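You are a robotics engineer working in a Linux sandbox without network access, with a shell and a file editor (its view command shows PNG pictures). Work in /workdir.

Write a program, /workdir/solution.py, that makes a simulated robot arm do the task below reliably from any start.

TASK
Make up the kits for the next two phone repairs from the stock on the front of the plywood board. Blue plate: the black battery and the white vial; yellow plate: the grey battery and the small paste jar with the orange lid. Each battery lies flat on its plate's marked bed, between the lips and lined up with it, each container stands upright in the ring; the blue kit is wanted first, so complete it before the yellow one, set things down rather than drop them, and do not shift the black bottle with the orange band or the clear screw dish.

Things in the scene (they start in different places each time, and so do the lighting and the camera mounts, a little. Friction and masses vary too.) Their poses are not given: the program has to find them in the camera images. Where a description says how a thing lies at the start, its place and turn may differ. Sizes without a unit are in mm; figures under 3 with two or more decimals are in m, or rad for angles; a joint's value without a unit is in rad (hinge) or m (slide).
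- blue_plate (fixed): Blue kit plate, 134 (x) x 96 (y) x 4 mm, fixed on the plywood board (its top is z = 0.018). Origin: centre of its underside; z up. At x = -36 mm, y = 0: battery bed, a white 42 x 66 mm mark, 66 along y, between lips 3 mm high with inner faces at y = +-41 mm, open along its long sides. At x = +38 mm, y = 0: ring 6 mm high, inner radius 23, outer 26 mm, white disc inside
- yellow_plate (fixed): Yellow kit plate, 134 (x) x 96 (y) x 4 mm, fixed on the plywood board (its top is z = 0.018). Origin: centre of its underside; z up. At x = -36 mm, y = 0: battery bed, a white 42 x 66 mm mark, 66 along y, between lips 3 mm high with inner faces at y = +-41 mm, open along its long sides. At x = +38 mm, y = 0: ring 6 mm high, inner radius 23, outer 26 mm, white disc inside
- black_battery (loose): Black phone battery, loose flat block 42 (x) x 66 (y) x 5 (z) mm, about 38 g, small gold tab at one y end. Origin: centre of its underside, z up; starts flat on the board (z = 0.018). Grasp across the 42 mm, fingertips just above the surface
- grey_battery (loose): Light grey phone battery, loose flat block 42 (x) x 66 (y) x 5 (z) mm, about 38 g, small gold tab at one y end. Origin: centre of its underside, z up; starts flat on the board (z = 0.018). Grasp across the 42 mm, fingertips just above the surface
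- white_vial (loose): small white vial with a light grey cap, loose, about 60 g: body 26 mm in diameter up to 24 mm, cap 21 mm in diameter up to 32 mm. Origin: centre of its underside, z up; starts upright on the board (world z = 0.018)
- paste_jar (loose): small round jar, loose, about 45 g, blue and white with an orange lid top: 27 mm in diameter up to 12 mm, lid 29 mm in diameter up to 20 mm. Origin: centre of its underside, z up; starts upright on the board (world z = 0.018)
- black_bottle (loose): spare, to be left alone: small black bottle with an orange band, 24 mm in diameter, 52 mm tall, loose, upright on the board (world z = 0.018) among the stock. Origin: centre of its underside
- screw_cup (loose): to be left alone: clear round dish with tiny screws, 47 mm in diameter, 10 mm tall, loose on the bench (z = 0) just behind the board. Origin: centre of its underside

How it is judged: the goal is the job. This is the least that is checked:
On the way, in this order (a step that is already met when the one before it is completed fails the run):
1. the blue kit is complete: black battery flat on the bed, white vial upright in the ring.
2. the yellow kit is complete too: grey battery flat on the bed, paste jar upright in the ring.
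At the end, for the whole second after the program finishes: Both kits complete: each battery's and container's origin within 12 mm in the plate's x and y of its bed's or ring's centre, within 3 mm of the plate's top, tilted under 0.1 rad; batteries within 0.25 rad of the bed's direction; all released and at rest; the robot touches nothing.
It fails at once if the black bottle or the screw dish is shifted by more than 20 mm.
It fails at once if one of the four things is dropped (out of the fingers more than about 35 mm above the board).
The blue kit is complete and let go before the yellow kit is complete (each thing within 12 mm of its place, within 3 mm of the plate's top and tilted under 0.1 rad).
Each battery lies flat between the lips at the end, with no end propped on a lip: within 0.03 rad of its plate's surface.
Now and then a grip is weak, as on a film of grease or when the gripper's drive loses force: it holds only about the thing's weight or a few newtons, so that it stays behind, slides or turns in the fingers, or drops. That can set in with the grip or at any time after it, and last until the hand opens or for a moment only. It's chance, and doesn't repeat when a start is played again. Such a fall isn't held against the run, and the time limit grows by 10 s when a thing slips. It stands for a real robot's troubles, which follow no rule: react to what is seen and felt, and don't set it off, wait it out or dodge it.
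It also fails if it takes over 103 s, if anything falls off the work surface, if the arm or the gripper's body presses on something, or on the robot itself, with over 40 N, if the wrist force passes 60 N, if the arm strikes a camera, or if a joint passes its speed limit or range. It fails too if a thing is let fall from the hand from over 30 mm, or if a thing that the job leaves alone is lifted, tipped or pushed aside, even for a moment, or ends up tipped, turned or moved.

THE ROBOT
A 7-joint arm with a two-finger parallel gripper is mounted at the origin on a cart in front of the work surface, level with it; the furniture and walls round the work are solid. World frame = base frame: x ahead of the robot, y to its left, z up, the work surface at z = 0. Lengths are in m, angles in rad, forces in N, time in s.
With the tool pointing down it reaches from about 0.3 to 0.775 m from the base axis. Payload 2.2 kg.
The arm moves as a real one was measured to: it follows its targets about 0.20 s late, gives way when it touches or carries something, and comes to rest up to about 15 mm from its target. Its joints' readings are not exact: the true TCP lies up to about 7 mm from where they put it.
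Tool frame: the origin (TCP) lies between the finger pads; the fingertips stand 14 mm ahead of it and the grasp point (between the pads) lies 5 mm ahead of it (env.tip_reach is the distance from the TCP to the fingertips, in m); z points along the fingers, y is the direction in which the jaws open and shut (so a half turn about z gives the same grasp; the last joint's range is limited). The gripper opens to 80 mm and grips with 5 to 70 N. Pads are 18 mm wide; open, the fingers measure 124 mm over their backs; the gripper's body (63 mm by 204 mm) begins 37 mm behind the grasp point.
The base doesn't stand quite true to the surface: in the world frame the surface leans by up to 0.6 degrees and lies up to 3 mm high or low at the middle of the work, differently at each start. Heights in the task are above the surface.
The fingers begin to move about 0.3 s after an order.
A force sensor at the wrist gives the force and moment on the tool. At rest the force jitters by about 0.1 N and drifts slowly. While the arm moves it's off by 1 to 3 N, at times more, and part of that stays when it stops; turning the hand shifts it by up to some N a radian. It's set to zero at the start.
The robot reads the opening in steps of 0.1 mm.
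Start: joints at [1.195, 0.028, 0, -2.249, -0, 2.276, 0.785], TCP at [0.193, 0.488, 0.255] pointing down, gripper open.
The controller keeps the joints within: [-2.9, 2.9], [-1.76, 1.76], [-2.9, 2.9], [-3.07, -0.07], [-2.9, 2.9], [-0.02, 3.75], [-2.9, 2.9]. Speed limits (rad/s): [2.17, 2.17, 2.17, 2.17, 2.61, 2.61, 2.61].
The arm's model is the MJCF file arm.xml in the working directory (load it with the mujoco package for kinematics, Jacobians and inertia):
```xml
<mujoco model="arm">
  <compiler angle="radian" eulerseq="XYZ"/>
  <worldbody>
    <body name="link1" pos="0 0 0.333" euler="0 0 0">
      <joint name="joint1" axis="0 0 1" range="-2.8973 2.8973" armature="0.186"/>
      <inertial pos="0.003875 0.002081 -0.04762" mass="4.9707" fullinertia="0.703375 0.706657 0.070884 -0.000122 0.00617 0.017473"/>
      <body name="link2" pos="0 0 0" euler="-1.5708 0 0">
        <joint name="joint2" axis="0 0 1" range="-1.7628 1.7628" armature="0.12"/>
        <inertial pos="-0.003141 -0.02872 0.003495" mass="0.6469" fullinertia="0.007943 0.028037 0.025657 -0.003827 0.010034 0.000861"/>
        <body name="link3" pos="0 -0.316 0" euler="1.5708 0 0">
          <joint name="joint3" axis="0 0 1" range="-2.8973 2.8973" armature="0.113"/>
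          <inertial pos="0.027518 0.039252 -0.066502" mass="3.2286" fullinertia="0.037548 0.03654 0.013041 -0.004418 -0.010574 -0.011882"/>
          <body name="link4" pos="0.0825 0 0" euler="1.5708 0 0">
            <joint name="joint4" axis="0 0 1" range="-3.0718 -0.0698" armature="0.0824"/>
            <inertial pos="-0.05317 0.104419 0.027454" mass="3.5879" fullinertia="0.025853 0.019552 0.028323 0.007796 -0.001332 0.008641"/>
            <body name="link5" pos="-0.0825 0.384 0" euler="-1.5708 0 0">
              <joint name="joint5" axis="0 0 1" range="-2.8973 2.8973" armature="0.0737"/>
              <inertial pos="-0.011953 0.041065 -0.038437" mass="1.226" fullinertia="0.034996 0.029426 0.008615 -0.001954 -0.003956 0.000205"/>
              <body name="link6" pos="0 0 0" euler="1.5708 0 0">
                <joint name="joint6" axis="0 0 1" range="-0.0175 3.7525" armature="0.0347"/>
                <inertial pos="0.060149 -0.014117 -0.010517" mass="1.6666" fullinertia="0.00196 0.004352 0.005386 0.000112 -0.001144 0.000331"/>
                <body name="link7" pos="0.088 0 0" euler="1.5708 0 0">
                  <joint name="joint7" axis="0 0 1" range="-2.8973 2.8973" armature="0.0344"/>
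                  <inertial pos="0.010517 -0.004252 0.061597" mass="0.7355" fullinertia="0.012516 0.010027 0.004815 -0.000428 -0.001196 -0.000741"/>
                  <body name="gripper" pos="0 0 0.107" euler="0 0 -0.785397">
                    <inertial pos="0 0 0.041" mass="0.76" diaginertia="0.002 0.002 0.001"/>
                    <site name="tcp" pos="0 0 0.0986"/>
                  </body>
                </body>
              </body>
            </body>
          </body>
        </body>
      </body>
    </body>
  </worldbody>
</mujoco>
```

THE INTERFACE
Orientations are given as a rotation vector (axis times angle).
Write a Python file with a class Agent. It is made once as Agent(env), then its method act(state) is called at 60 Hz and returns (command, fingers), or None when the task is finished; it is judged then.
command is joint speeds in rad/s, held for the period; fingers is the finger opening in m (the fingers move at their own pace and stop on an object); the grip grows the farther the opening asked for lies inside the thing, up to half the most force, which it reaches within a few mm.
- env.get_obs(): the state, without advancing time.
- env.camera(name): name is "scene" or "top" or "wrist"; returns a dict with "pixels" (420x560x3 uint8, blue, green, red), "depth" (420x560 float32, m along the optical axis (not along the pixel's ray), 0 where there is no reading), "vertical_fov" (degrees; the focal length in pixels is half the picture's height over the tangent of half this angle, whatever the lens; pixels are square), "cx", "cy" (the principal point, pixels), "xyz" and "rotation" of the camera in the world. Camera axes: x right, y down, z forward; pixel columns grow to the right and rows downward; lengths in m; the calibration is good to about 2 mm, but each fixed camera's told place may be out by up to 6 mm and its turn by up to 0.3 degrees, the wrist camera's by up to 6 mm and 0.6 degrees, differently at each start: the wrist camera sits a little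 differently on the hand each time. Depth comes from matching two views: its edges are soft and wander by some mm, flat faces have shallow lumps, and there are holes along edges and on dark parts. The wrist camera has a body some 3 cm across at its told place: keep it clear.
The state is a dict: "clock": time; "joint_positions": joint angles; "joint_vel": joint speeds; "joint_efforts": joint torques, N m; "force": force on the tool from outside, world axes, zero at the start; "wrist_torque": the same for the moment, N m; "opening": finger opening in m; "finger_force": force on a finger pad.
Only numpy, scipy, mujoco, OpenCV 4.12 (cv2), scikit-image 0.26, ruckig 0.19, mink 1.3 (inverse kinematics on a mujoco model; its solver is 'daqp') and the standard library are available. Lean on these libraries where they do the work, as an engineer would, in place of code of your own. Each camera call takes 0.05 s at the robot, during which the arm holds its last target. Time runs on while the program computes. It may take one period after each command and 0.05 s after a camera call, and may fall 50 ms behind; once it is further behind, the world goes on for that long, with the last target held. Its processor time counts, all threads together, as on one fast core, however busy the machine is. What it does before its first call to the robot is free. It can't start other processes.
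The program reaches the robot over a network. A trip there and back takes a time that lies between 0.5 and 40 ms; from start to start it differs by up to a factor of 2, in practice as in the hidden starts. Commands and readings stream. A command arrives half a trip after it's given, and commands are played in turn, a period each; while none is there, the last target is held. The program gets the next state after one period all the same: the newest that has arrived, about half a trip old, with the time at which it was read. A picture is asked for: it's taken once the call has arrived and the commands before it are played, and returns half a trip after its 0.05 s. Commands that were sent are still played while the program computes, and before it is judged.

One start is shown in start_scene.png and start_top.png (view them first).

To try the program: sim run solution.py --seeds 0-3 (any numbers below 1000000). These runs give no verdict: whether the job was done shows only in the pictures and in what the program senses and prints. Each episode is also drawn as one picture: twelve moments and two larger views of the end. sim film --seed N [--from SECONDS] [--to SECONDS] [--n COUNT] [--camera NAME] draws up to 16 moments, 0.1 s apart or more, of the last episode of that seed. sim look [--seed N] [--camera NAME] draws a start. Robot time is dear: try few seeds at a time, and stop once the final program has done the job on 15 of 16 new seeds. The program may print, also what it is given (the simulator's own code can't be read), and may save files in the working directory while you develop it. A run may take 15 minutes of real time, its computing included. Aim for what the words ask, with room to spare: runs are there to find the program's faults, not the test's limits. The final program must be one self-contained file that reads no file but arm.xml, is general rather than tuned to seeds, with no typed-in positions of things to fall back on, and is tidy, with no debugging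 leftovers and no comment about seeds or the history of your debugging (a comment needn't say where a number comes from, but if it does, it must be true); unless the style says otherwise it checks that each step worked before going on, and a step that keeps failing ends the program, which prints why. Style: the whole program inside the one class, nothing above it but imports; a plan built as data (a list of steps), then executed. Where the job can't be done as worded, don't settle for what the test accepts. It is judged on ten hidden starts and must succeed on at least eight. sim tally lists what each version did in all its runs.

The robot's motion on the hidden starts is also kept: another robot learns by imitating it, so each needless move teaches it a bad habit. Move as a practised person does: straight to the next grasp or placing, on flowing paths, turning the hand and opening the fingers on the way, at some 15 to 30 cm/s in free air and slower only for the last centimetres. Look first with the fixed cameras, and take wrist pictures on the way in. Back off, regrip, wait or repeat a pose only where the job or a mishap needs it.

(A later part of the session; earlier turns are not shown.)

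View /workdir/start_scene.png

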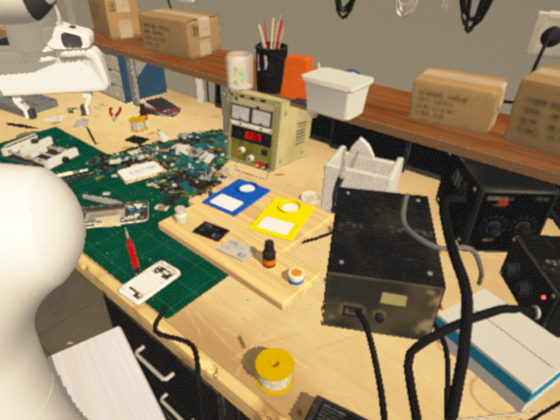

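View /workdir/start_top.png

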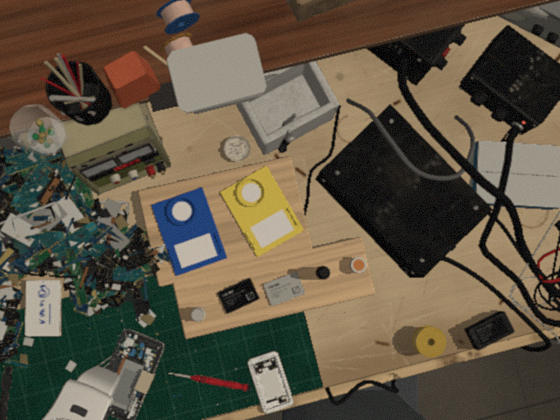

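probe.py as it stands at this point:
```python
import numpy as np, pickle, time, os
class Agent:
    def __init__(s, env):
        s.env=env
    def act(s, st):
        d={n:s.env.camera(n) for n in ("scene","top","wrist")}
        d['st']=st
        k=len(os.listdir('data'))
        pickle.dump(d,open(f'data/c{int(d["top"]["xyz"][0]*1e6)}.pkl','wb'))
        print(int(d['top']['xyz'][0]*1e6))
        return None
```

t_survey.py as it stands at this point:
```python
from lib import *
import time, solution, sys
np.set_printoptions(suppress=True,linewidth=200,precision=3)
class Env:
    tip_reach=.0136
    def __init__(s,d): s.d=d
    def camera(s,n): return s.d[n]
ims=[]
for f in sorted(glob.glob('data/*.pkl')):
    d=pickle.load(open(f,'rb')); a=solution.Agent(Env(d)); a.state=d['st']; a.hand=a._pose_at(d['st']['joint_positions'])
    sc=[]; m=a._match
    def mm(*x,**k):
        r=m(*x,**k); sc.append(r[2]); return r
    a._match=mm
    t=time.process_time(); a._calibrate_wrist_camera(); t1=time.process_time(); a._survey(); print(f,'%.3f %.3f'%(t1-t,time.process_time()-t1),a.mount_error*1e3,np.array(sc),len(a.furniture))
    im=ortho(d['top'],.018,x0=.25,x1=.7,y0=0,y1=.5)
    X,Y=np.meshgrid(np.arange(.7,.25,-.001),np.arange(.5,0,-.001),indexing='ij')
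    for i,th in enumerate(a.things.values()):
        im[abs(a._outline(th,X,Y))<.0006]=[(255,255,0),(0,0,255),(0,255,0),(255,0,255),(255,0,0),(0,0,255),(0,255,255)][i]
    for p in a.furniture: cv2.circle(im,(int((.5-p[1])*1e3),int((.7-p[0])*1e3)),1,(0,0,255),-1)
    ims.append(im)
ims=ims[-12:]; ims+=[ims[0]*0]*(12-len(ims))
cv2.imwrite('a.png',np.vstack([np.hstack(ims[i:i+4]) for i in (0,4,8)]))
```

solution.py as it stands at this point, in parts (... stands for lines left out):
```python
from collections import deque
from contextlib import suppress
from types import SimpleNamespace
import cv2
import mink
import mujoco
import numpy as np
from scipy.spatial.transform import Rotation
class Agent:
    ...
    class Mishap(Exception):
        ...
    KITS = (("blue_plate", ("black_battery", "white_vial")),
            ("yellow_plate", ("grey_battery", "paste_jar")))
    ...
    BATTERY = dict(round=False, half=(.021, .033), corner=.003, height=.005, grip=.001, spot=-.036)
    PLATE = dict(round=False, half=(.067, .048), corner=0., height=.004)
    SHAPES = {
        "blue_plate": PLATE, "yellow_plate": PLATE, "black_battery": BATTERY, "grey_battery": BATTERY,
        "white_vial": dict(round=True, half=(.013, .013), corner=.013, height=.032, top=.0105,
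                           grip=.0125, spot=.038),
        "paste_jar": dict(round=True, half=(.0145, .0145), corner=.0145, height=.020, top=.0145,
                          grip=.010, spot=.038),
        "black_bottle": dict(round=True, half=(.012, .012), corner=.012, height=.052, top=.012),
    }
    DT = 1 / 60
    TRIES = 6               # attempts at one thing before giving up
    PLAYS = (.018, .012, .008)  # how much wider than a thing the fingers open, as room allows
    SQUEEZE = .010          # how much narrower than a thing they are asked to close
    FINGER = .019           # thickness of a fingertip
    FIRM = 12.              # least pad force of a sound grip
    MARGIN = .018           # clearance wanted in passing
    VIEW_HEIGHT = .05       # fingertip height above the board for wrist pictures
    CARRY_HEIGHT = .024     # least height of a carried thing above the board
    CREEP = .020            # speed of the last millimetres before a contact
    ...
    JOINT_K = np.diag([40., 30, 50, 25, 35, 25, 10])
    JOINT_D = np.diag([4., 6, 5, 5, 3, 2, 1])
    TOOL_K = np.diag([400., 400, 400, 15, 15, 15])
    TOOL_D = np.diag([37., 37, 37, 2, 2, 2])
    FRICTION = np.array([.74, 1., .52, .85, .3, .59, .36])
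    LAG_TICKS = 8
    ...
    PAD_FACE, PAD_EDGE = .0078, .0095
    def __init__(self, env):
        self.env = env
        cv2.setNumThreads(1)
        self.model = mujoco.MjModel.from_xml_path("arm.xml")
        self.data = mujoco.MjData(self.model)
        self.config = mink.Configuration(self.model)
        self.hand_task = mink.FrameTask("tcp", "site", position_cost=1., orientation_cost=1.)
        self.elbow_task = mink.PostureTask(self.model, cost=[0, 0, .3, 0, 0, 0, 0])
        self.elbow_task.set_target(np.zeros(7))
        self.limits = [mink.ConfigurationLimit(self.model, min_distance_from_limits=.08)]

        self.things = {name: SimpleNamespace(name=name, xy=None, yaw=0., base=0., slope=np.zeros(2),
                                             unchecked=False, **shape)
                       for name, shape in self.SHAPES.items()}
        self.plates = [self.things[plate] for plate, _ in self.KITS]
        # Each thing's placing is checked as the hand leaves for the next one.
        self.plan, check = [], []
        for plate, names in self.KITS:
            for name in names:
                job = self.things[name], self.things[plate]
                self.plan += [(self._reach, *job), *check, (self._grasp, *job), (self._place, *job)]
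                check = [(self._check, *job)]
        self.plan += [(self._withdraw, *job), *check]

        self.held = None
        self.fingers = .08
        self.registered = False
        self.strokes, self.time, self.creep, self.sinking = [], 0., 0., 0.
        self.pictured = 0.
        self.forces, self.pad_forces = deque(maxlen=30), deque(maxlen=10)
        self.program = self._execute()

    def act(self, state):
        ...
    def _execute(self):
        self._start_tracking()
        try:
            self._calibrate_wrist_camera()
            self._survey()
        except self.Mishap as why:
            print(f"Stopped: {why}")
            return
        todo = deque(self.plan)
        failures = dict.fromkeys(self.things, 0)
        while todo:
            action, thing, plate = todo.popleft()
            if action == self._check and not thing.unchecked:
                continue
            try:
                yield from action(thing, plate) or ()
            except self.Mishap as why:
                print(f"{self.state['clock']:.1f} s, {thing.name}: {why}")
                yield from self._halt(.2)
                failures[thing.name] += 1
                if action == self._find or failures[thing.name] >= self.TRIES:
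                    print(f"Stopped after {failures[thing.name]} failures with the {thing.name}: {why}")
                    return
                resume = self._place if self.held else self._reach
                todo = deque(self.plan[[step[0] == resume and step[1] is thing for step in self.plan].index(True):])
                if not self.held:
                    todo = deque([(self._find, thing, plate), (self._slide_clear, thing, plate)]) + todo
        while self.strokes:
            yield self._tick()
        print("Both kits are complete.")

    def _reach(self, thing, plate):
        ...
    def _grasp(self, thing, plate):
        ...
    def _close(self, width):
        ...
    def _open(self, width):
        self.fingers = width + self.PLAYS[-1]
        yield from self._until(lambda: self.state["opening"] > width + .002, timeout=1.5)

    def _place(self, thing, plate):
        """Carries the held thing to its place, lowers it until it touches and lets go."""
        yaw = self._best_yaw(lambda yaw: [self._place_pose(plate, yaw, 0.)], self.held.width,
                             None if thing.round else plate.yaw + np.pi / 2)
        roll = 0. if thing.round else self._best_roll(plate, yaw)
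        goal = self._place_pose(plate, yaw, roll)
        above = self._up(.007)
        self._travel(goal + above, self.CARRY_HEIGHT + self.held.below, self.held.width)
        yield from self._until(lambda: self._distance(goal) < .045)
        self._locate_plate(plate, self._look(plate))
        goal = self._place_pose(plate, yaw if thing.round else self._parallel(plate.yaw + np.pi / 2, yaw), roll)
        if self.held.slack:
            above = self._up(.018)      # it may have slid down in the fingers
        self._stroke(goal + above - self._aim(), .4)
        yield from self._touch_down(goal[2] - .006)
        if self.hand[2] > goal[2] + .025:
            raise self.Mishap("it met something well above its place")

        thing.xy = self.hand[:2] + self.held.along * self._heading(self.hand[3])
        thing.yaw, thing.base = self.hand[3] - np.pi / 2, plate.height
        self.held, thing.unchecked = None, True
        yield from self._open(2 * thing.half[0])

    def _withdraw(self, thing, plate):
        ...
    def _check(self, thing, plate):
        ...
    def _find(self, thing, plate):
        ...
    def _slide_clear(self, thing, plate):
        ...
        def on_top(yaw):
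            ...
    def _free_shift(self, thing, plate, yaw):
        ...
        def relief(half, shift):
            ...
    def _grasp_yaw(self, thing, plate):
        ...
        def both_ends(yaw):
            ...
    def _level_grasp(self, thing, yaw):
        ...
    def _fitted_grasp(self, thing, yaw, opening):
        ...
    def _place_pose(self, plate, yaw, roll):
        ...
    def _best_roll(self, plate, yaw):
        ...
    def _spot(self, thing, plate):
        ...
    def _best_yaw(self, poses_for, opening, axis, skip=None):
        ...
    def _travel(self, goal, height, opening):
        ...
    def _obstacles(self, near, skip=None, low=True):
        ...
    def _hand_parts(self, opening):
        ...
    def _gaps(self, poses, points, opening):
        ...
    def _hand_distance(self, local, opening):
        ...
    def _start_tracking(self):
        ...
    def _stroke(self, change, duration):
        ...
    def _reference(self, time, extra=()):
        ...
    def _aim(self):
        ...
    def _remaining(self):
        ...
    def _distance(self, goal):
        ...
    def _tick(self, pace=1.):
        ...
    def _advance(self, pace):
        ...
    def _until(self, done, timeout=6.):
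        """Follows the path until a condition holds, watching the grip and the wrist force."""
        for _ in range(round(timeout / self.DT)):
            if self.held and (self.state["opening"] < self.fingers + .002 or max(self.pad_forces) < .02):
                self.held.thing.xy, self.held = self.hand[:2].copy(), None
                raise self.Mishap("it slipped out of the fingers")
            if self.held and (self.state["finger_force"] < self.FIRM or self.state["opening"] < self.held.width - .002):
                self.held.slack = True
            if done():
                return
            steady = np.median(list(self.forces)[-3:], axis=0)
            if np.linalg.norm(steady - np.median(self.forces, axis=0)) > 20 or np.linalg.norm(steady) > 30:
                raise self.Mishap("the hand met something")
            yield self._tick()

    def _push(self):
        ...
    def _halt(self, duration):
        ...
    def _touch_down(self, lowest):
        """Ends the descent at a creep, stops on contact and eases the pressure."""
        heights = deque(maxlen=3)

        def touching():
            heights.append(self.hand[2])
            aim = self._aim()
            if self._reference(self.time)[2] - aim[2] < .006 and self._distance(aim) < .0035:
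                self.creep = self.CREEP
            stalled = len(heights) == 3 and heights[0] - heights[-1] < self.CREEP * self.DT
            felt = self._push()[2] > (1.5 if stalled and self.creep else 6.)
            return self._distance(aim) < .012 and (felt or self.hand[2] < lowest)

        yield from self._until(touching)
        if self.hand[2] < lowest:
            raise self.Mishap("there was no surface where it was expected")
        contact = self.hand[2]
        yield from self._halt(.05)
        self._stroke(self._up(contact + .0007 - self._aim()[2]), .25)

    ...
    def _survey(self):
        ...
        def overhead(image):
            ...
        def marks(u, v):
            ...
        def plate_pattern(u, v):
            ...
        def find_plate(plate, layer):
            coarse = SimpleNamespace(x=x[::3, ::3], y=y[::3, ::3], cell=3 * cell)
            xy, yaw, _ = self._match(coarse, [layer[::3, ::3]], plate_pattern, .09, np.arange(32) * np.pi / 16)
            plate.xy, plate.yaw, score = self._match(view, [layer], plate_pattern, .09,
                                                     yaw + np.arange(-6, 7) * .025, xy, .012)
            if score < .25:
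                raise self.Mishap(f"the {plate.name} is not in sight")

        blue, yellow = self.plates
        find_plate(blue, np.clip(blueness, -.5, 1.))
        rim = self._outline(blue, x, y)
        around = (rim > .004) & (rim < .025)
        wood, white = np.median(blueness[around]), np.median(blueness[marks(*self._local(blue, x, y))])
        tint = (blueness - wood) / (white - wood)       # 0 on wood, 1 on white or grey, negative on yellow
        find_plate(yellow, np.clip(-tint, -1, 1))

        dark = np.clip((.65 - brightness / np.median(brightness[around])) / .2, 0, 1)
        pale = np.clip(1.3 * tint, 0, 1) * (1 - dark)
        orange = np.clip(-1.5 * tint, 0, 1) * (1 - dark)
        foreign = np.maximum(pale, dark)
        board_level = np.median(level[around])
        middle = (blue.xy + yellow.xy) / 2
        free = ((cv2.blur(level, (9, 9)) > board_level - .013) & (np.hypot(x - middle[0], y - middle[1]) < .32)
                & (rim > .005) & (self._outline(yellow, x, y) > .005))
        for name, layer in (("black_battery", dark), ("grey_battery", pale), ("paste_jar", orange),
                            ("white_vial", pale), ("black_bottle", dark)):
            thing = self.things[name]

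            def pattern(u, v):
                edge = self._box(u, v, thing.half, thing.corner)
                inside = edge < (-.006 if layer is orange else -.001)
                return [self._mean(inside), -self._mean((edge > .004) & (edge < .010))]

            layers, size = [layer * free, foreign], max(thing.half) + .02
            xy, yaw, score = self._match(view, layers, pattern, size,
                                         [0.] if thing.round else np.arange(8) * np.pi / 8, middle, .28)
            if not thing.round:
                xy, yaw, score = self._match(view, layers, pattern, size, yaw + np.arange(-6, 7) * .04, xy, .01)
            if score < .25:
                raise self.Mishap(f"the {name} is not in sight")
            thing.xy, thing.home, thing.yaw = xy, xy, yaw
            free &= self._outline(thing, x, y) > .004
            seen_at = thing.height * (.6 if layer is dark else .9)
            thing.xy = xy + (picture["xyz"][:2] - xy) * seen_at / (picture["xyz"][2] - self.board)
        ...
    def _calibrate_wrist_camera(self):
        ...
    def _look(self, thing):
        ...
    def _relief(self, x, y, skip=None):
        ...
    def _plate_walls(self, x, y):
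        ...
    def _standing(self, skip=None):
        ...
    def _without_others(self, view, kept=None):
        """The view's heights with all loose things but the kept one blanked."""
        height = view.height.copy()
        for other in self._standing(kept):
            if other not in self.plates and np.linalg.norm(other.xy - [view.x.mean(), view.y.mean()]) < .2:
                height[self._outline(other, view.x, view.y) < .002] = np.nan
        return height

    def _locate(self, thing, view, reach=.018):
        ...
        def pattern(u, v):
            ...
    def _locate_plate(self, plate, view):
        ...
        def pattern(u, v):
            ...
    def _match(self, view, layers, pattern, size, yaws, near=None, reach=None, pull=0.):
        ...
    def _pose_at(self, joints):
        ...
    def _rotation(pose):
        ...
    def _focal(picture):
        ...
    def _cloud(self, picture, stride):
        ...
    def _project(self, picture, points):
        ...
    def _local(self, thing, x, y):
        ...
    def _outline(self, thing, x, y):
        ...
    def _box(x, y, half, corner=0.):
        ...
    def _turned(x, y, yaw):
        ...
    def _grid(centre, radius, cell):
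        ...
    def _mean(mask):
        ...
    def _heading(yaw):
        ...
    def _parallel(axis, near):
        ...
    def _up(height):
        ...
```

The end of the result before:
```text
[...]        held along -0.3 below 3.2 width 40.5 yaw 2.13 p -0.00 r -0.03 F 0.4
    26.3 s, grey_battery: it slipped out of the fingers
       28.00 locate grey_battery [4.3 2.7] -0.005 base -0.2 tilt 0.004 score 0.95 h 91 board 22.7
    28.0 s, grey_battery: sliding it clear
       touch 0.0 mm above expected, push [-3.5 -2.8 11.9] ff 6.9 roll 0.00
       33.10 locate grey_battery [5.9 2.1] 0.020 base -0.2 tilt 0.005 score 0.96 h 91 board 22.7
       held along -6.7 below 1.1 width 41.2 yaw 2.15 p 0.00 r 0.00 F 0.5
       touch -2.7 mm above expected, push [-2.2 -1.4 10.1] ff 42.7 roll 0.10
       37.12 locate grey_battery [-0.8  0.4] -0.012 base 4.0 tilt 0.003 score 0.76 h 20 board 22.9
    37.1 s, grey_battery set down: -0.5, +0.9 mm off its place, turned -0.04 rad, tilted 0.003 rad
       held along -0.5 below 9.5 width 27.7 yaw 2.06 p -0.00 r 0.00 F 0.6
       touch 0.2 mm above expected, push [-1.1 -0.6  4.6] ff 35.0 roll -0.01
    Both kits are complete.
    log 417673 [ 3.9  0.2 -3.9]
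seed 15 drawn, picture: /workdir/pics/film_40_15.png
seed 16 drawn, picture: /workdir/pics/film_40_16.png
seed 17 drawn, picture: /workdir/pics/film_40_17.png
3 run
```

```bash
cd /workdir; python - <<'E'
s=open('solution.py').read()
def rep(a,b):
    global s
    assert s.count(a)==1,(a,s.count(a))
    s=s.replace(a,b)
rep("""todo = deque([(self._find, thing, plate), (self._slide_clear, thing, plate)]) + todo""",
"""todo = deque((step, thing, plate) for step in self.recovery) + todo""")
rep("""        self.plan += [(self._withdraw, *job), *check]
""","""        self.plan += [(self._withdraw, *job), *check]
        self.recovery = [self._find, self._slide_clear, self._slide_clear]
""")
rep("""                height[self._outline(other, view.x, view.y) < .002] = np.nan
""","""                top = other.base + other.height + .004 if kept else np.inf
                height[(self._outline(other, view.x, view.y) < .002) & (view.height < top)] = np.nan
""")
rep("self._touch_down(goal[2] - .006)","self._touch_down(goal[2] - .009)")
rep("""            if done():
                return
""","""            if done():
                return True
""")
rep("""            yield self._tick()

    def _push""","""            yield self._tick()
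        return False

    def _push""")
rep("until a condition holds, watching the grip and the wrist force.","until a condition holds, or time is up (False), watching the grip and the wrist force.")
rep("""        yield from self._until(touching)
        if self.hand[2] < lowest:""","""        if not (yield from self._until(touching)) or self.hand[2] < lowest:""")
rep("""        yield from self._until(lambda: self.state["opening"] > width + .002, timeout=1.5)
""","""        if not (yield from self._until(lambda: self.state["opening"] > width + .002, timeout=2.)):
            raise self.Mishap("the fingers did not open")
""")
open('solution.py','w').write(s)
E
sed -i 's/lowest-.006/lowest-.009/' devtail.py
mkdir old; mv data/*.pkl old/; sim run probe.py --seeds 100-129 | tail -1; sed -i 's/^ims=ims\[-12:\].*/ims=[cv2.resize(i[100:400],None,fx=.75,fy=.75) for i in ims]/; s/for i in (0,4,8)/for i in range(0,30,5)/; s/ims\[i:i+4\]/ims[i:i+5]/' t_survey.py; OMP_NUM_THREADS=1 python t_survey.py
```

View /workdir/a.png

```text
30 run
data/c381610.pkl 0.035 0.769 [ 0.348  1.714 -2.144] [0.778 0.883 1.382 1.517 0.849 0.89  0.991 0.993 0.952 0.983 0.959] 1980
data/c387832.pkl 0.671 0.821 [-3.528  0.435 -3.015] [0.796 0.929 1.393 1.536 0.941 0.964 0.979 0.98  0.923 0.936 0.984] 2111
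data/c390327.pkl 0.157 0.636 [ 3.336  4.401 -1.869] [0.587 0.692 1.469 1.514 0.894 0.936 0.979 0.981 0.925 0.922 0.909] 2119
data/c390575.pkl 1.006 0.986 [-4.635 -0.09   2.561] [0.678 0.77  1.495 1.481 0.889 0.937 0.977 0.979 0.905 0.941 0.995] 1890
data/c390732.pkl 0.214 1.027 [-1.98   1.185 -2.88 ] [0.693 0.79  1.356 1.463 0.872 0.919 0.875 0.934 0.84  0.926 0.977] 2144
data/c394471.pkl 0.462 0.701 [ 0.234  3.796 -0.919] [0.738 0.859 1.43  1.556 0.931 0.939 0.962 0.973 0.828 0.959 0.977] 2089
data/c397392.pkl 0.267 1.037 [-2.863  1.614  3.313] [0.598 0.604 1.454 1.507 0.875 0.897 0.871 0.885 0.922 0.785 0.987] 1879
data/c397521.pkl 0.193 0.797 [ 0.772  5.686 -0.356] [0.709 0.746 1.244 1.364 0.934 0.937 0.938 0.939 0.863 0.917 0.989] 2099
data/c399891.pkl 0.017 0.537 [-3.714 -0.104 -1.309] [0.531 0.585 1.417 1.505 0.884 0.893 0.835 0.837 0.923 0.903 0.992] 2031
data/c400807.pkl 0.016 0.507 [-5.704  1.872 -2.803] [0.652 0.743 1.269 1.364 0.936 0.937 0.97  0.971 0.895 0.884 0.982] 1944
data/c402602.pkl 0.018 0.540 [-2.463  0.87   2.23 ] [0.627 0.657 1.324 1.475 0.883 0.886 0.843 0.888 0.798 0.901 0.986] 1945
data/c403407.pkl 0.015 0.531 [-2.641  3.271 -0.049] [0.731 0.728 1.427 1.522 0.89  0.891 0.97  0.975 0.856 0.962 0.948] 2050
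data/c403835.pkl 0.643 0.826 [-2.726 -1.511  1.841] [0.856 0.863 1.385 1.53  0.936 0.94  0.98  0.991 0.921 0.933 0.933] 1988
data/c404570.pkl 0.065 0.848 [-1.109  2.338  2.405] [0.751 0.832 1.454 1.528 0.865 0.905 0.866 0.873 0.786 0.9   0.957] 2058
data/c405260.pkl 1.912 0.566 [-2.924 -1.098 -1.855] [0.811 0.847 1.384 1.559 0.926 0.957 0.92  0.99  0.822 0.984 0.994] 1823
data/c411221.pkl 0.316 0.681 [-0.948 -0.033 -2.846] [0.856 0.926 1.499 1.516 0.967 0.969 0.985 0.984 0.858 0.968 0.99 ] 1804
data/c412131.pkl 0.325 0.972 [0.94  0.398 6.157] [0.55  0.601 1.433 1.518 0.865 0.879 0.895 0.899 0.846 0.924 0.965] 2004
data/c415573.pkl 0.056 0.877 [ 0.267 -1.376  2.417] [0.847 0.849 1.515 1.502 0.963 0.965 0.936 0.969 0.951 0.934 0.956] 2051
data/c416792.pkl 0.179 0.973 [ 0.747  5.705 -0.894] [0.562 0.65  1.324 1.525 0.951 0.949 0.883 0.883 0.878 0.932 0.99 ] 1870
data/c418110.pkl 0.155 0.957 [-2.32  -0.346  1.867] [0.643 0.737 1.473 1.53  0.881 0.923 0.968 0.99  0.933 0.969 0.989] 1859
data/c418293.pkl 0.068 0.559 [ 4.306  4.045 -0.208] [0.772 0.848 1.548 1.54  0.907 0.907 0.941 0.953 0.893 0.96  0.951] 1804
data/c420289.pkl 0.021 0.782 [ 0.634  3.345 -1.073] [0.604 0.62  1.372 1.392 0.896 0.905 0.649 0.669 0.852 0.786 0.983] 1859
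data/c421413.pkl 0.060 0.717 [ 4.333 -2.358  1.152] [0.595 0.626 1.315 1.491 0.914 0.923 0.754 0.774 0.889 0.912 0.994] 2057
data/c427137.pkl 0.185 0.739 [-4.301  0.939  1.333] [0.768 0.797 1.359 1.533 0.871 0.933 0.97  0.99  0.942 0.978 0.98 ] 2102
data/c428565.pkl 0.166 0.847 [-0.357 -2.008  2.672] [0.623 0.728 1.454 1.534 0.896 0.93  0.915 0.925 0.839 0.951 0.947] 1960
data/c429094.pkl 0.032 0.558 [-1.776 -1.639  0.323] [0.725 0.824 1.382 1.562 0.932 0.954 0.953 0.981 0.928 0.935 0.984] 1876
data/c429390.pkl 0.016 0.503 [ 1.789 -0.257  4.472] [0.694 0.698 1.355 1.526 0.948 0.947 0.987 0.996 0.88  0.976 0.942] 1863
data/c431274.pkl 0.035 0.751 [-2.552  1.834 -0.549] [0.846 0.938 1.466 1.545 0.895 0.959 0.982 0.993 0.815 0.975 0.987] 2016
data/c431564.pkl 0.035 0.707 [1.486 0.822 4.482] [0.88  0.925 1.494 1.541 0.945 0.963 0.936 0.987 0.763 0.936 0.923] 1939
data/c436848.pkl 0.021 0.789 [4.518 0.802 0.781] [0.544 0.624 1.474 1.474 0.838 0.843 0.847 0.892 0.773 0.849 0.922] 1933
```

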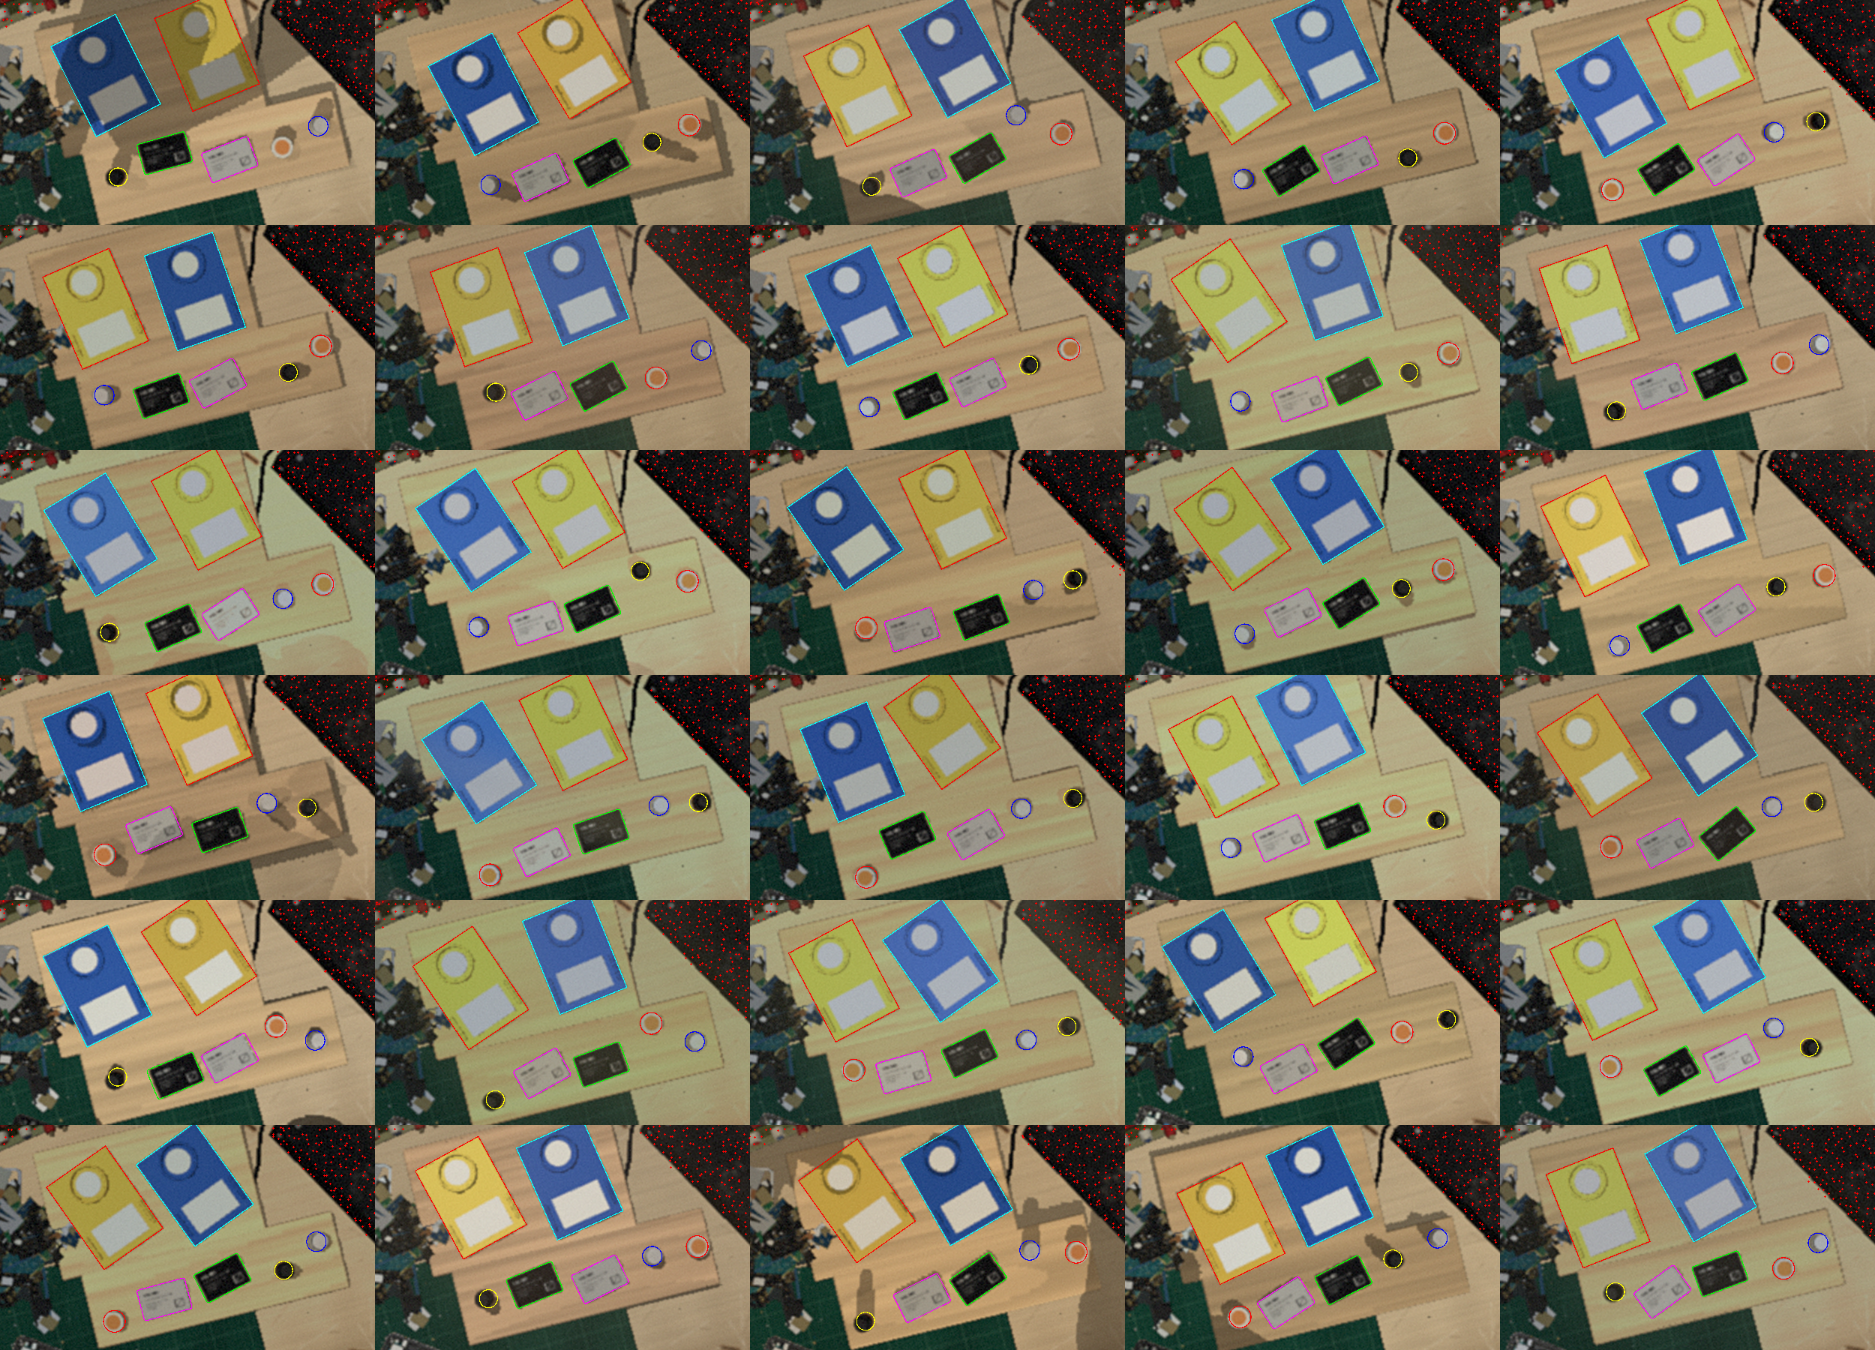

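```bash
cd /workdir; python - <<'E'
s=open('solution.py').read()
def rep(a,b):
    global s
    assert s.count(a)==1,(a,s.count(a))
    s=s.replace(a,b)
def between(a,b,new):
    global s
    i=s.index(a); j=s.index(b,i); s=s[:i]+new+s[j:]
between("        dark = np.clip((.65","        for name, layer in",'''        board_level = np.median(level[around])
        middle = (blue.xy + yellow.xy) / 2
        ahead, aside = self._turned(x - middle[0], y - middle[1],
                                    np.angle(np.exp(1j * blue.yaw) + np.exp(1j * yellow.yaw)))
        free = ((cv2.blur(level, (9, 9)) > board_level - .013) & (ahead < .02) & (np.hypot(ahead, aside) < .3)
                & (rim > .005) & (self._outline(yellow, x, y) > .005))

        # Darkness is judged against the nearby wood, so that shadows do not count.
        bare = abs(tint) < .35
        lit = np.percentile(brightness[bare & free], 70)
        bare = np.float32(bare & (brightness > .45 * lit))
        nearby = ((cv2.GaussianBlur(bare * brightness, (0, 0), 6) + .001 * lit)
                  / (cv2.GaussianBlur(bare, (0, 0), 6) + .001))
        dark = np.clip((.68 - brightness / nearby) / .2, 0, 1)
        pale = np.clip(1.3 * tint, 0, 1) * (1 - dark)
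        orange = np.clip(-1.5 * tint, 0, 1) * (1 - dark)
        foreign = np.maximum(pale, dark)
''')
between("                inside = edge <","            xy, yaw, score = self._match(view, layers","""                surround = -self._mean((edge > .004) & (edge < .010))
                if layer is orange:     # an orange middle in a white rim
                    return [.5 * self._mean(edge < -.006), surround, self._mean(abs(edge + .002) < .0015)]
                return [self._mean(edge < -.001), surround]

            layers, size = [layer * free, foreign, pale], max(thing.half) + .02
""")
open('solution.py','w').write(s)
E
cp old/*.pkl data/; sed -i 's/for i in range(0,30,5)/for i in range(0,40,5)/' t_survey.py;  OMP_NUM_THREADS=1 python t_survey.py | cut -d'[' -f3 | cut -c25- | awk '{printf "%s | %s", $0, (NR%3?"":"\n")}'
```

View /workdir/a.png

```text
0.917 0.956 0.991 0.993 1.385 0.983 0.999] 2000 | 0.914 0.94  0.988 0.989 1.332 0.957 0.983] 2111 | 0.883 0.925 0.984 0.984 1.234 0.92  0.958] 2119 | 
0.881 0.928 0.978 0.979 1.197 0.944 0.997] 1890 | 0.867 0.915 0.875 0.934 1.207 0.926 0.983] 2144 | 0.921 0.929 0.964 0.975 1.24  0.962 0.983] 2089 | 
0.793 0.817 0.873 0.886 1.083 0.785 0.988] 1879 | 0.929 0.931 0.938 0.939 1.165 0.917 0.989] 2099 | 0.835 0.845 0.835 0.837 1.264 0.903 0.978] 2031 | 
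0.814 0.872 0.737 0.745 1.247 0.862 0.965] 1958 | 0.944 0.944 0.97  0.971 1.161 0.884 0.985] 1944 | 0.88  0.882 0.843 0.888 1.355 0.901 0.986] 1945 | 
0.889 0.89  0.97  0.975 1.378 0.963 0.949] 2050 | 0.919 0.92  0.697 0.698 1.135 0.887 0.992] 1974 | 0.933 0.936 0.98  0.991 1.381 0.941 0.937] 1988 | 
0.86  0.9   0.866 0.873 1.302 0.9   0.955] 2058 | 0.916 0.947 0.92  0.99  1.251 0.984 0.994] 1823 | 0.867 0.923 0.818 0.818 1.265 0.903 0.998] 1949 | 
0.869 0.935 0.965 0.969 1.268 0.901 0.961] 1886 | 0.933 0.94  0.986 0.985 1.291 0.977 0.986] 1804 | 0.921 0.929 0.942 0.986 1.397 0.986 0.997] 1934 | 
0.778 0.79  0.895 0.899 1.363 0.924 0.965] 2004 | 0.952 0.953 0.936 0.969 1.38  0.934 0.956] 2051 | 0.945 0.943 0.883 0.883 1.24  0.932 0.989] 1870 | 
0.866 0.877 0.908 0.957 1.416 0.939 0.999] 1879 | 0.882 0.925 0.968 0.99  1.312 0.969 0.994] 1859 | 0.891 0.89  0.946 0.957 1.332 0.971 0.954] 1804 | 
0.916 0.94  0.896 0.904 1.232 0.927 0.99 ] 1709 | 0.868 0.876 0.649 0.669 1.092 0.786 0.981] 1859 | 0.886 0.896 0.754 0.774 1.249 0.912 0.992] 2057 | 
0.877 0.938 0.97  0.99  1.302 0.978 0.982] 2102 | 0.886 0.92  0.915 0.925 1.332 0.951 0.947] 1960 | 0.924 0.946 0.953 0.981 1.258 0.935 0.987] 1876 | 
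0.937 0.936 0.987 0.996 1.3   0.979 0.963] 1863 | 0.885 0.951 0.982 0.993 1.278 0.975 0.986] 2016 | 0.911 0.934 0.936 0.987 1.318 0.966 0.974] 1939 | 
0.867 0.907 0.865 0.865 1.358 0.908 0.999] 2089 | 0.842 0.847 0.847 0.892 1.247 0.849 0.924] 1933 | 0.85  0.867 0.888 0.933 1.413 0.985 0.99 ] 1780 | 
0.882 0.891 0.977 0.991 1.276 0.977 0.993] 1990 |
```

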